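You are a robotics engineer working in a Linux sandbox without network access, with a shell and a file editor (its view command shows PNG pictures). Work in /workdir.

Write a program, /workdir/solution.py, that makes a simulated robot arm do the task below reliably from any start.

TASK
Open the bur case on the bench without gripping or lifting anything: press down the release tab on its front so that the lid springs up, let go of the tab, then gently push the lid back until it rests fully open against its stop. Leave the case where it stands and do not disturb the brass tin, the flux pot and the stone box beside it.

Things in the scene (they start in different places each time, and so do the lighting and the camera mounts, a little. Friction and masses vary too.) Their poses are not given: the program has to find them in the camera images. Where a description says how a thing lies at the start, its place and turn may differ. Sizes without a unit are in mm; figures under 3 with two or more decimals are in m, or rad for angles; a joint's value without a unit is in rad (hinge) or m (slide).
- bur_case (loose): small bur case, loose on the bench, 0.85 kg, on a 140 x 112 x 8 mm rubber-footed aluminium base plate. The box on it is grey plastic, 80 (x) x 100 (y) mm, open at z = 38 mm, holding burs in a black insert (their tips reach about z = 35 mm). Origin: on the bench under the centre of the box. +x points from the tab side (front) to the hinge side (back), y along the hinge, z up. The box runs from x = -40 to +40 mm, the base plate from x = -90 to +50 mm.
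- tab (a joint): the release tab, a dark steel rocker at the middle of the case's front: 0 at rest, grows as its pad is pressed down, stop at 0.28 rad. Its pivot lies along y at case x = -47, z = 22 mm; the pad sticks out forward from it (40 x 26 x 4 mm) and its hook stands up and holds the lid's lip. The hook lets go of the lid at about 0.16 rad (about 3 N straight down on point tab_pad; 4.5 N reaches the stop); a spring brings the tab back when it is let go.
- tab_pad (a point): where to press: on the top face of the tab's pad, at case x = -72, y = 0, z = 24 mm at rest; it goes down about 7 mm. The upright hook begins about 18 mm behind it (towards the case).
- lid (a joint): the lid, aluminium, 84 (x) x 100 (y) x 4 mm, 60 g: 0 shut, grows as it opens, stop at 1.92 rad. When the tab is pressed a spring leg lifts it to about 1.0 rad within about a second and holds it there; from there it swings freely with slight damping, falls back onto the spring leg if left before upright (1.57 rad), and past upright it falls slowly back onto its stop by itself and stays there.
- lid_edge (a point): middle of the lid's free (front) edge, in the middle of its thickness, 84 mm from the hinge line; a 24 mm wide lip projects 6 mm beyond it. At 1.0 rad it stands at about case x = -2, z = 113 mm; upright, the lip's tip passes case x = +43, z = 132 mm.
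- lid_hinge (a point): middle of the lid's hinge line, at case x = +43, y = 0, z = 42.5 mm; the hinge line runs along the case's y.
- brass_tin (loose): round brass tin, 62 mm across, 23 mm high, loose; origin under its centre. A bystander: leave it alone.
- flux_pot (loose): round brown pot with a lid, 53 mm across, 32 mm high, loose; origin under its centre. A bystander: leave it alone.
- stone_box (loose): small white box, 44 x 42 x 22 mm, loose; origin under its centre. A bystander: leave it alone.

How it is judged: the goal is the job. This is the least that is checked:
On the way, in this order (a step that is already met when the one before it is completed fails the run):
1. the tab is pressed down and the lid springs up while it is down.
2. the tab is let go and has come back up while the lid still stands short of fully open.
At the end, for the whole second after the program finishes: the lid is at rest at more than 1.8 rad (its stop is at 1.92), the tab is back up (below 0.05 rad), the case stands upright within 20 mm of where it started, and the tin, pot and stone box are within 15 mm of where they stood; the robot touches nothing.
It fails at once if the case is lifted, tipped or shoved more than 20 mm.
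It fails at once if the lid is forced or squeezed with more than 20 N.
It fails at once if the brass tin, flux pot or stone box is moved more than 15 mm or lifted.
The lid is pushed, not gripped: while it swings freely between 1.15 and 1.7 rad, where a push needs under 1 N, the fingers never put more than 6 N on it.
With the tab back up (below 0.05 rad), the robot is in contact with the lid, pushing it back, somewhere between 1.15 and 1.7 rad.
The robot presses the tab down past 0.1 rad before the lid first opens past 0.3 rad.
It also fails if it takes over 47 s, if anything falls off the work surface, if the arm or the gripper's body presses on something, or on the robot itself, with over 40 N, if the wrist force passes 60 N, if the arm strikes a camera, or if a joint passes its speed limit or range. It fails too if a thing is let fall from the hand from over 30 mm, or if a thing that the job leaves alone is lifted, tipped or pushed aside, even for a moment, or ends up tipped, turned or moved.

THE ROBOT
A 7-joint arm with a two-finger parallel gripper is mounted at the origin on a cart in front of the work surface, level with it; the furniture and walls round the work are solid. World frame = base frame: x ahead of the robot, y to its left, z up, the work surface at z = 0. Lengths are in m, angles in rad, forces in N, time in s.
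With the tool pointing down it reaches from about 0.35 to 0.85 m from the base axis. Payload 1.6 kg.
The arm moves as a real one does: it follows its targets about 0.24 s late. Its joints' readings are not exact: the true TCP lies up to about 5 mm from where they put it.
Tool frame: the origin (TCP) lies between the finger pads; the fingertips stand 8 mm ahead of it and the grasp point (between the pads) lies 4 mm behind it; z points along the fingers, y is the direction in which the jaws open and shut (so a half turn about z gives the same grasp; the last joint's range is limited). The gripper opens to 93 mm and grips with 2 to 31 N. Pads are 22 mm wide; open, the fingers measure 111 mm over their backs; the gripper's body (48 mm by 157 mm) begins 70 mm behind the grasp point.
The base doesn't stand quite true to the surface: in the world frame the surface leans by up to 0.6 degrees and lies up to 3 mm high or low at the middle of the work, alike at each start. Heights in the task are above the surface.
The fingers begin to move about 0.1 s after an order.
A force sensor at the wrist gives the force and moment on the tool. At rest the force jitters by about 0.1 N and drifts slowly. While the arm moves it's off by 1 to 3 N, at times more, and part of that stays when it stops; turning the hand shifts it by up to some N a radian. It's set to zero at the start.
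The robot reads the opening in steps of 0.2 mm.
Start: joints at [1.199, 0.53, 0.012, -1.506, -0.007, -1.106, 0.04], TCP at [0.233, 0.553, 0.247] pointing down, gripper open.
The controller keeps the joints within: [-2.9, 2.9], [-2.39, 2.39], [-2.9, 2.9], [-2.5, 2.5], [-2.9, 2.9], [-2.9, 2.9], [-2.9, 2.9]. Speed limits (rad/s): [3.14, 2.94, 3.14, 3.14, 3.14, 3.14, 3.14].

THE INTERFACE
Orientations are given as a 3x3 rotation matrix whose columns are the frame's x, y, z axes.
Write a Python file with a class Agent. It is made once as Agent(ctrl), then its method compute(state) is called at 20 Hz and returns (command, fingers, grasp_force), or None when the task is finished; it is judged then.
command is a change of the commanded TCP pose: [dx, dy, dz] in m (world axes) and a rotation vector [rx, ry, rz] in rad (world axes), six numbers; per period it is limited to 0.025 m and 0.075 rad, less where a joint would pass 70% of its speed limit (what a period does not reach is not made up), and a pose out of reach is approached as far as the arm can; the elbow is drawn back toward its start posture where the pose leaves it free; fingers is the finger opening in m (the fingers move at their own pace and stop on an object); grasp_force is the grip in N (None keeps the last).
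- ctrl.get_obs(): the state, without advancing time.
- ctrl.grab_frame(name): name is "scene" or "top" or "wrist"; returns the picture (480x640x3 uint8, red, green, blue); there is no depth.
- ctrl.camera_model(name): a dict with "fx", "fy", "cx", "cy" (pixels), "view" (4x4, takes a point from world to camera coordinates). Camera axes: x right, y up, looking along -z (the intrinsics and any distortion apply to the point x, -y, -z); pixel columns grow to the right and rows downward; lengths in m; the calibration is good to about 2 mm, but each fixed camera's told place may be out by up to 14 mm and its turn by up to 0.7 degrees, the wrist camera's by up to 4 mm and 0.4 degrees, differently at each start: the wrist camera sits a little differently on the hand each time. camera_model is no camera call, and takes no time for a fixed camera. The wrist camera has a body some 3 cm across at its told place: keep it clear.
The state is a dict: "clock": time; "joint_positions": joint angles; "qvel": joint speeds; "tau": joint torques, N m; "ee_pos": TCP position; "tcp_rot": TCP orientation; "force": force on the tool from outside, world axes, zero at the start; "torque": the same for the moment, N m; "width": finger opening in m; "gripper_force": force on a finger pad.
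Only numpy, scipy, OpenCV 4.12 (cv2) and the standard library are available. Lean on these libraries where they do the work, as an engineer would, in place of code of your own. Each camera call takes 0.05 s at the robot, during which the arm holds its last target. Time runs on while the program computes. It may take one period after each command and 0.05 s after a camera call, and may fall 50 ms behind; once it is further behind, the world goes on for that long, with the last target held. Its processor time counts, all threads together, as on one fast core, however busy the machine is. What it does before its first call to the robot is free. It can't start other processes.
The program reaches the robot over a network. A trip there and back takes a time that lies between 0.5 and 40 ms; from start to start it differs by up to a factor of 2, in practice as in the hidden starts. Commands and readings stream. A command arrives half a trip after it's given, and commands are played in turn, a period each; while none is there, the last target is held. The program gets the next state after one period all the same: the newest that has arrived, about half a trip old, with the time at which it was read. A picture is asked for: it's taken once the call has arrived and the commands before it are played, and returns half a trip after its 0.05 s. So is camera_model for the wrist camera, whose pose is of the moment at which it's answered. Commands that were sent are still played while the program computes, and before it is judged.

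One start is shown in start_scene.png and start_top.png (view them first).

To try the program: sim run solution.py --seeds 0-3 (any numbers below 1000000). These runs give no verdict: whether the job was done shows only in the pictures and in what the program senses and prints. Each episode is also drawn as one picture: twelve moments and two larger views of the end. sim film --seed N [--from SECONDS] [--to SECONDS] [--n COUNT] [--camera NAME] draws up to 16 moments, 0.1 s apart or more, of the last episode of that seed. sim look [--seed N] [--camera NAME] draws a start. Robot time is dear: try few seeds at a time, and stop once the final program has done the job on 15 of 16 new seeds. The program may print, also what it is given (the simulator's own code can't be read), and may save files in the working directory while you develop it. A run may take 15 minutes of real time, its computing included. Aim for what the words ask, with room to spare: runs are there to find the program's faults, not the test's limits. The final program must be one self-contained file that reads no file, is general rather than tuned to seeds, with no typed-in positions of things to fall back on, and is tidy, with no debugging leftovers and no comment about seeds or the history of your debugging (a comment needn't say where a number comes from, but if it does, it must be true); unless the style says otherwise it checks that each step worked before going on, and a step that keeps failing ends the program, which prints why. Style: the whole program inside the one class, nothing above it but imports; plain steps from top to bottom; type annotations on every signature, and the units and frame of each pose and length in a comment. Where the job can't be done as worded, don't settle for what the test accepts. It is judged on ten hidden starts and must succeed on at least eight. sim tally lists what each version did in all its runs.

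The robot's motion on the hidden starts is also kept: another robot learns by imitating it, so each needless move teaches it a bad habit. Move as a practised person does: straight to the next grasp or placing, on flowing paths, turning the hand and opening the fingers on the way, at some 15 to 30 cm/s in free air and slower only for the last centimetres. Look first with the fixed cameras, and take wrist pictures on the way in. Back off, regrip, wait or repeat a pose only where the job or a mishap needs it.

View /workdir/start_scene.png

View /workdir/start_top.png

```bash
cd /workdir; ls -la; sim --help; sim run --help; sim look --help; sim film --help; python3 -c "import cv2,scipy,numpy,sys;print(cv2.__version__,scipy.__version__,numpy.__version__,sys.version)"; nproc
```

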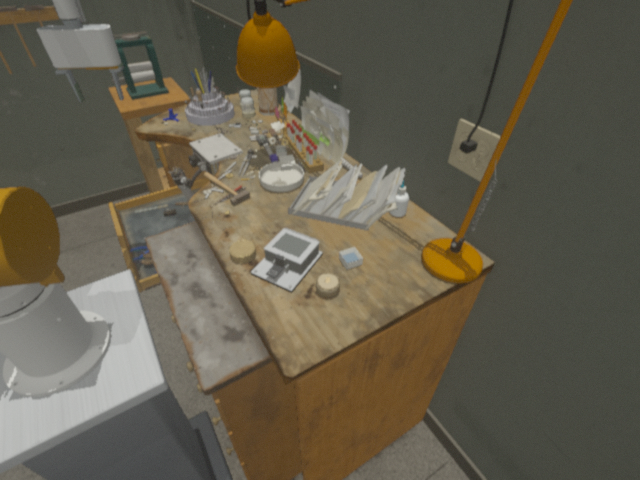

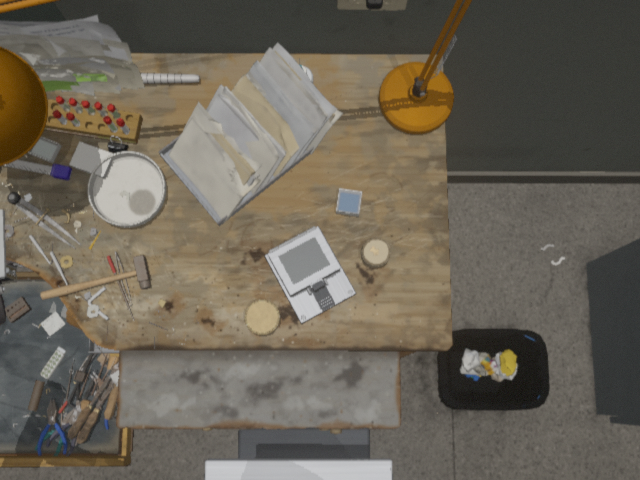

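```text
total 884
drwxr-xr-x  3 agent agent   4096 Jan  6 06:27 .
drwxr-xr-x 23 root  root    4096 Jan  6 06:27 ..
drwxr-xr-x  2 agent agent   4096 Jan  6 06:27 pics
-rw-r--r--  1 agent agent 446065 Jan  1  1970 start_scene.png
-rw-r--r--  1 agent agent 442701 Jan  1  1970 start_top.png
usage: sim [-h] {run,look,film,tally} ...

positional arguments:
  {run,look,film,tally}

options:
  -h, --help            show this help message and exit
usage: sim run [-h] [--seeds SEEDS] [--film] program

positional arguments:
  program

options:
  -h, --help     show this help message and exit
  --seeds SEEDS
  --film
usage: sim look [-h] [--seed SEED] [--camera CAMERA]

options:
  -h, --help       show this help message and exit
  --seed SEED
  --camera CAMERA
usage: sim film [-h] [--seed SEED] [--from START] [--to STOP] [--n N]
                [--camera CAMERA]

options:
  -h, --help       show this help message and exit
  --seed SEED
  --from START
  --to STOP
  --n N
  --camera CAMERA
4.12.0 1.16.1 2.3.5 3.13.15 (main, Aug  5 2026, 12:25:43) [GCC 15.3.0]
4
```

```bash
cd /workdir; for s in 0 1 2 3 4 5; do sim look --seed $s --camera top; done; sim look --seed 0 --camera wrist; sim look --seed 0 --camera scene; ls -la pics; sim tally
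```

```text
picture: /workdir/pics/look_1.png
picture: /workdir/pics/look_2.png
picture: /workdir/pics/look_3.png
picture: /workdir/pics/look_4.png
picture: /workdir/pics/look_5.png
picture: /workdir/pics/look_6.png
picture: /workdir/pics/look_7.png
picture: /workdir/pics/look_8.png
total 3544
drwxr-xr-x 2 agent agent   4096 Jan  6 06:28 .
drwxr-xr-x 3 agent agent   4096 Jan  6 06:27 ..
-rw-r--r-- 1 agent agent 446741 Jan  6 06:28 look_1.png
-rw-r--r-- 1 agent agent 446015 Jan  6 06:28 look_2.png
-rw-r--r-- 1 agent agent 457017 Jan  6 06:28 look_3.png
-rw-r--r-- 1 agent agent 450254 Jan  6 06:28 look_4.png
-rw-r--r-- 1 agent agent 455001 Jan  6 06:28 look_5.png
-rw-r--r-- 1 agent agent 460896 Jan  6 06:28 look_6.png
-rw-r--r-- 1 agent agent 444522 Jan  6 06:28 look_7.png
-rw-r--r-- 1 agent agent 443758 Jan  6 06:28 look_8.png
no runs yet
```

```bash
cd /workdir; python3 -c "
import cv2,numpy as np
im=[cv2.imread(f'pics/look_{i}.png') for i in range(1,9)]
cv2.imwrite('m.png',np.vstack([np.hstack(im[0:3]),np.hstack(im[3:6])]))
cv2.imwrite('m2.png',np.hstack(im[6:8]))
"
```

View /workdir/m.png

View /workdir/m2.png

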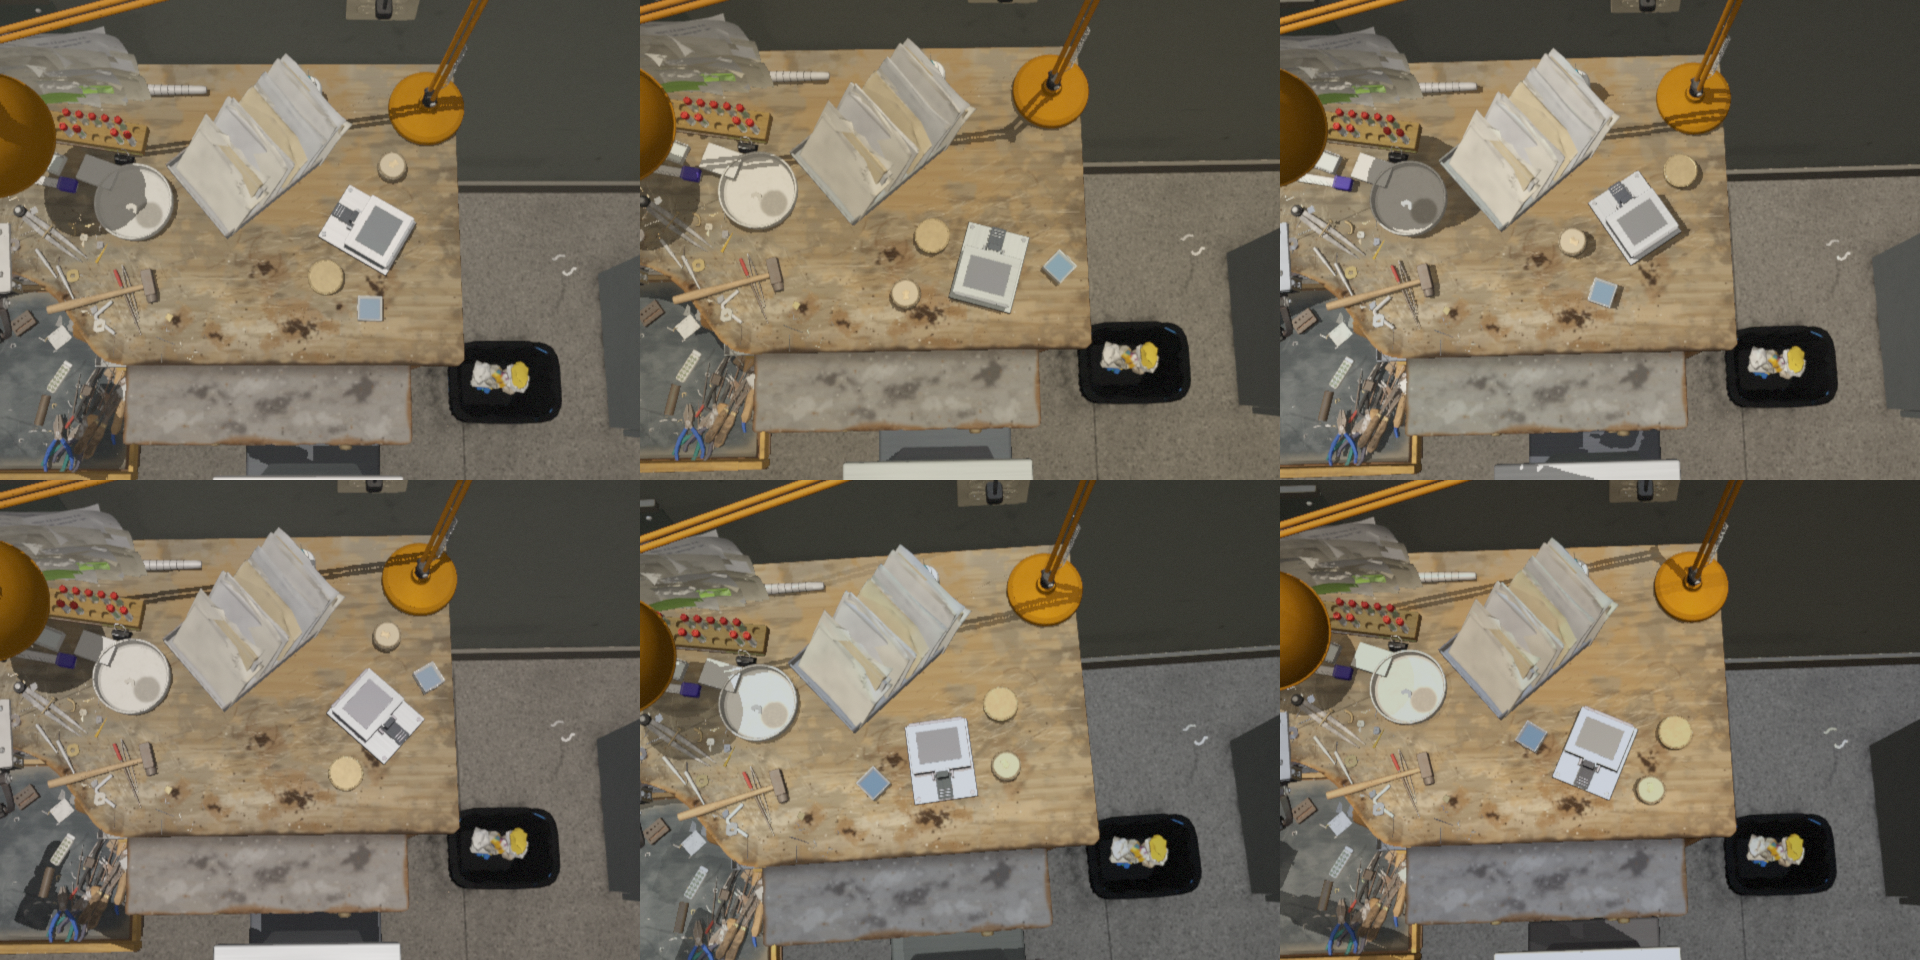

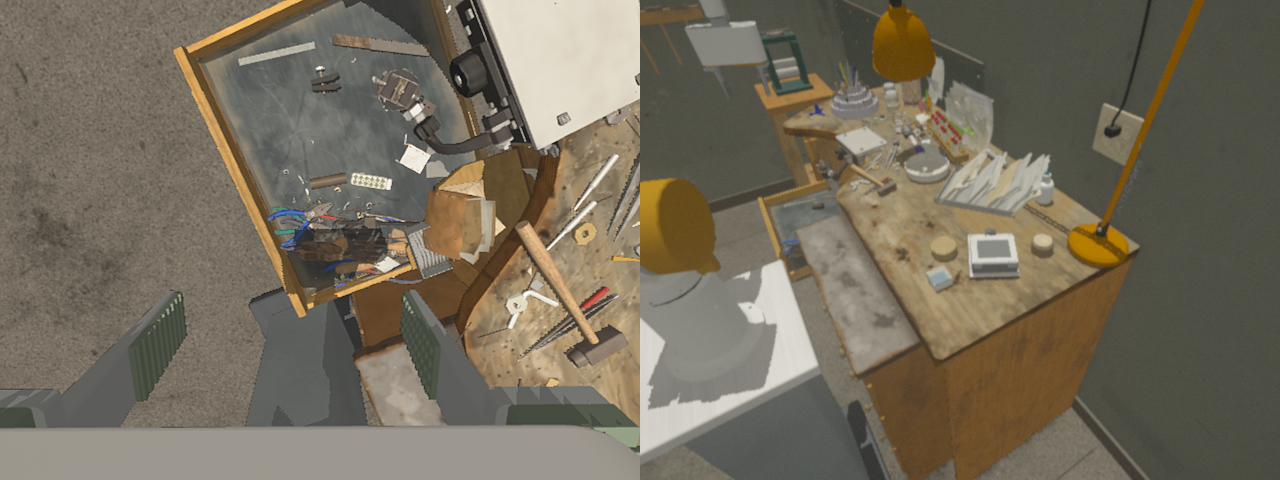

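```bash
cd /workdir; mkdir -p d; cat > probe.py <<'E'
import numpy as np, cv2, pickle, time, os
class Agent:
    def __init__(s, ctrl):
        s.c=ctrl
    def compute(s, st):
        np.set_printoptions(precision=4,suppress=True)
        print(st)
        out={'st':st}
        for n in ('top','scene','wrist'):
            im=s.c.grab_frame(n); m=s.c.camera_model(n)
            out[n]=(im,m); print(n,m, np.linalg.inv(m['view']))
        T=np.eye(4);T[:3,:3]=st['tcp_rot'];T[:3,3]=st['ee_pos']
        print(np.linalg.inv(T)@np.linalg.inv(m['view']))
        print(os.getcwd())
        k=len([f for f in os.listdir('/workdir/d') if f.startswith('p')])
        pickle.dump(out,open(f'/workdir/d/p{k}.pkl','wb'))
        return None
E
sim run probe.py --seeds 0; ls d; sim tally
```

```text
seed 0: ran (1.51 s)
  peaks (forces smoothed over 0.04 s; joint_speed as a share of its limit): {'wrist_N': 0.01, 'joint_speed': 0.0}
  printed:
    {'clock': 0.0, 'joint_positions': array([ 1.1992,  0.5299,  0.0119, -1.5057, -0.0066, -1.1061,  0.0404]), 'qvel': array([-0.0009, -0.0005, -0.0009,  0.0008,  0.0007,  0.0006, -0.    ]), 'tau': array([ -0.0761, -31.2434,  -1.2601,   9.6123,  -0.419 ,   0.0244,
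             0.0057]), 'ee_pos': array([0.2329, 0.5529, 0.2465]), 'tcp_rot': array([[ 0.3883,  0.9215, -0.0001],
           [ 0.9215, -0.3883, -0.    ],
           [-0.0001, -0.0001, -1.    ]]), 'force': array([0., 0., 0.]), 'torque': array([-0.0038, -0.0025, -0.0058]), 'gripper_force': 0.0, 'width': 0.093279}
    top {'fx': 769.5740319996423, 'fy': 769.5740319996423, 'cx': 321.58528287210925, 'cy': 238.0604338553619, 'view': array([[-0.0102, -0.9999,  0.0045, -0.0187],
           [ 0.9798, -0.0091,  0.1995, -0.554 ],
           [-0.1995,  0.0065,  0.9799, -1.2627],
           [ 0.    ,  0.    ,  0.    ,  1.    ]])} [[-0.0102  0.9798 -0.1995  0.2908]
     [-0.9999 -0.0091  0.0065 -0.0155]
     [ 0.0045  0.1995  0.9799  1.3479]
     [ 0.      0.      0.      1.    ]]
    scene {'fx': 364.0046796569688, 'fy': 364.0046796569688, 'cx': 321.4427442015558, 'cy': 234.0601976742738, 'view': array([[ 0.8459, -0.5324, -0.0309, -0.4687],
           [ 0.375 ,  0.5526,  0.7443, -0.2116],
           [-0.3792, -0.6412,  0.6671, -0.7155],
           [ 0.    ,  0.    ,  0.    ,  1.    ]])} [[ 0.8459  0.375  -0.3792  0.2045]
     [-0.5324  0.5526 -0.6412 -0.5914]
     [-0.0309  0.7443  0.6671  0.6203]
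     [ 0.      0.      0.      1.    ]]
    wrist {'fx': 381.10996265926656, 'fy': 381.10996265926656, 'cx': 317.0345183697217, 'cy': 236.1554172707361, 'view': array([[ 0.9218, -0.3876, -0.001 , -0.0121],
           [ 0.3722,  0.886 , -0.2764, -0.5401],
           [ 0.108 ,  0.2545,  0.961 , -0.5605],
           [ 0.    ,  0.    ,  0.    ,  1.    ]])} [[ 0.9218  0.3722  0.108   0.2727]
     [-0.3876  0.886   0.2545  0.6165]
     [-0.001  -0.2764  0.961   0.3894]
     [ 0.      0.      0.      1.    ]]
    [[ 0.0008  0.9611  0.2764  0.074 ]
     [ 1.     -0.001   0.0006  0.012 ]
     [ 0.0008  0.2764 -0.9611 -0.1429]
     [ 0.      0.      0.      1.    ]]
    /workdir
1 run
p0.pkl
version 1, probe.py: 1 runs, on seeds 0; peak wrist force 0 N, highest fall 0 mm, largest shift of a thing to be left alone 0 mm
The program as it stands hasn't run.
```

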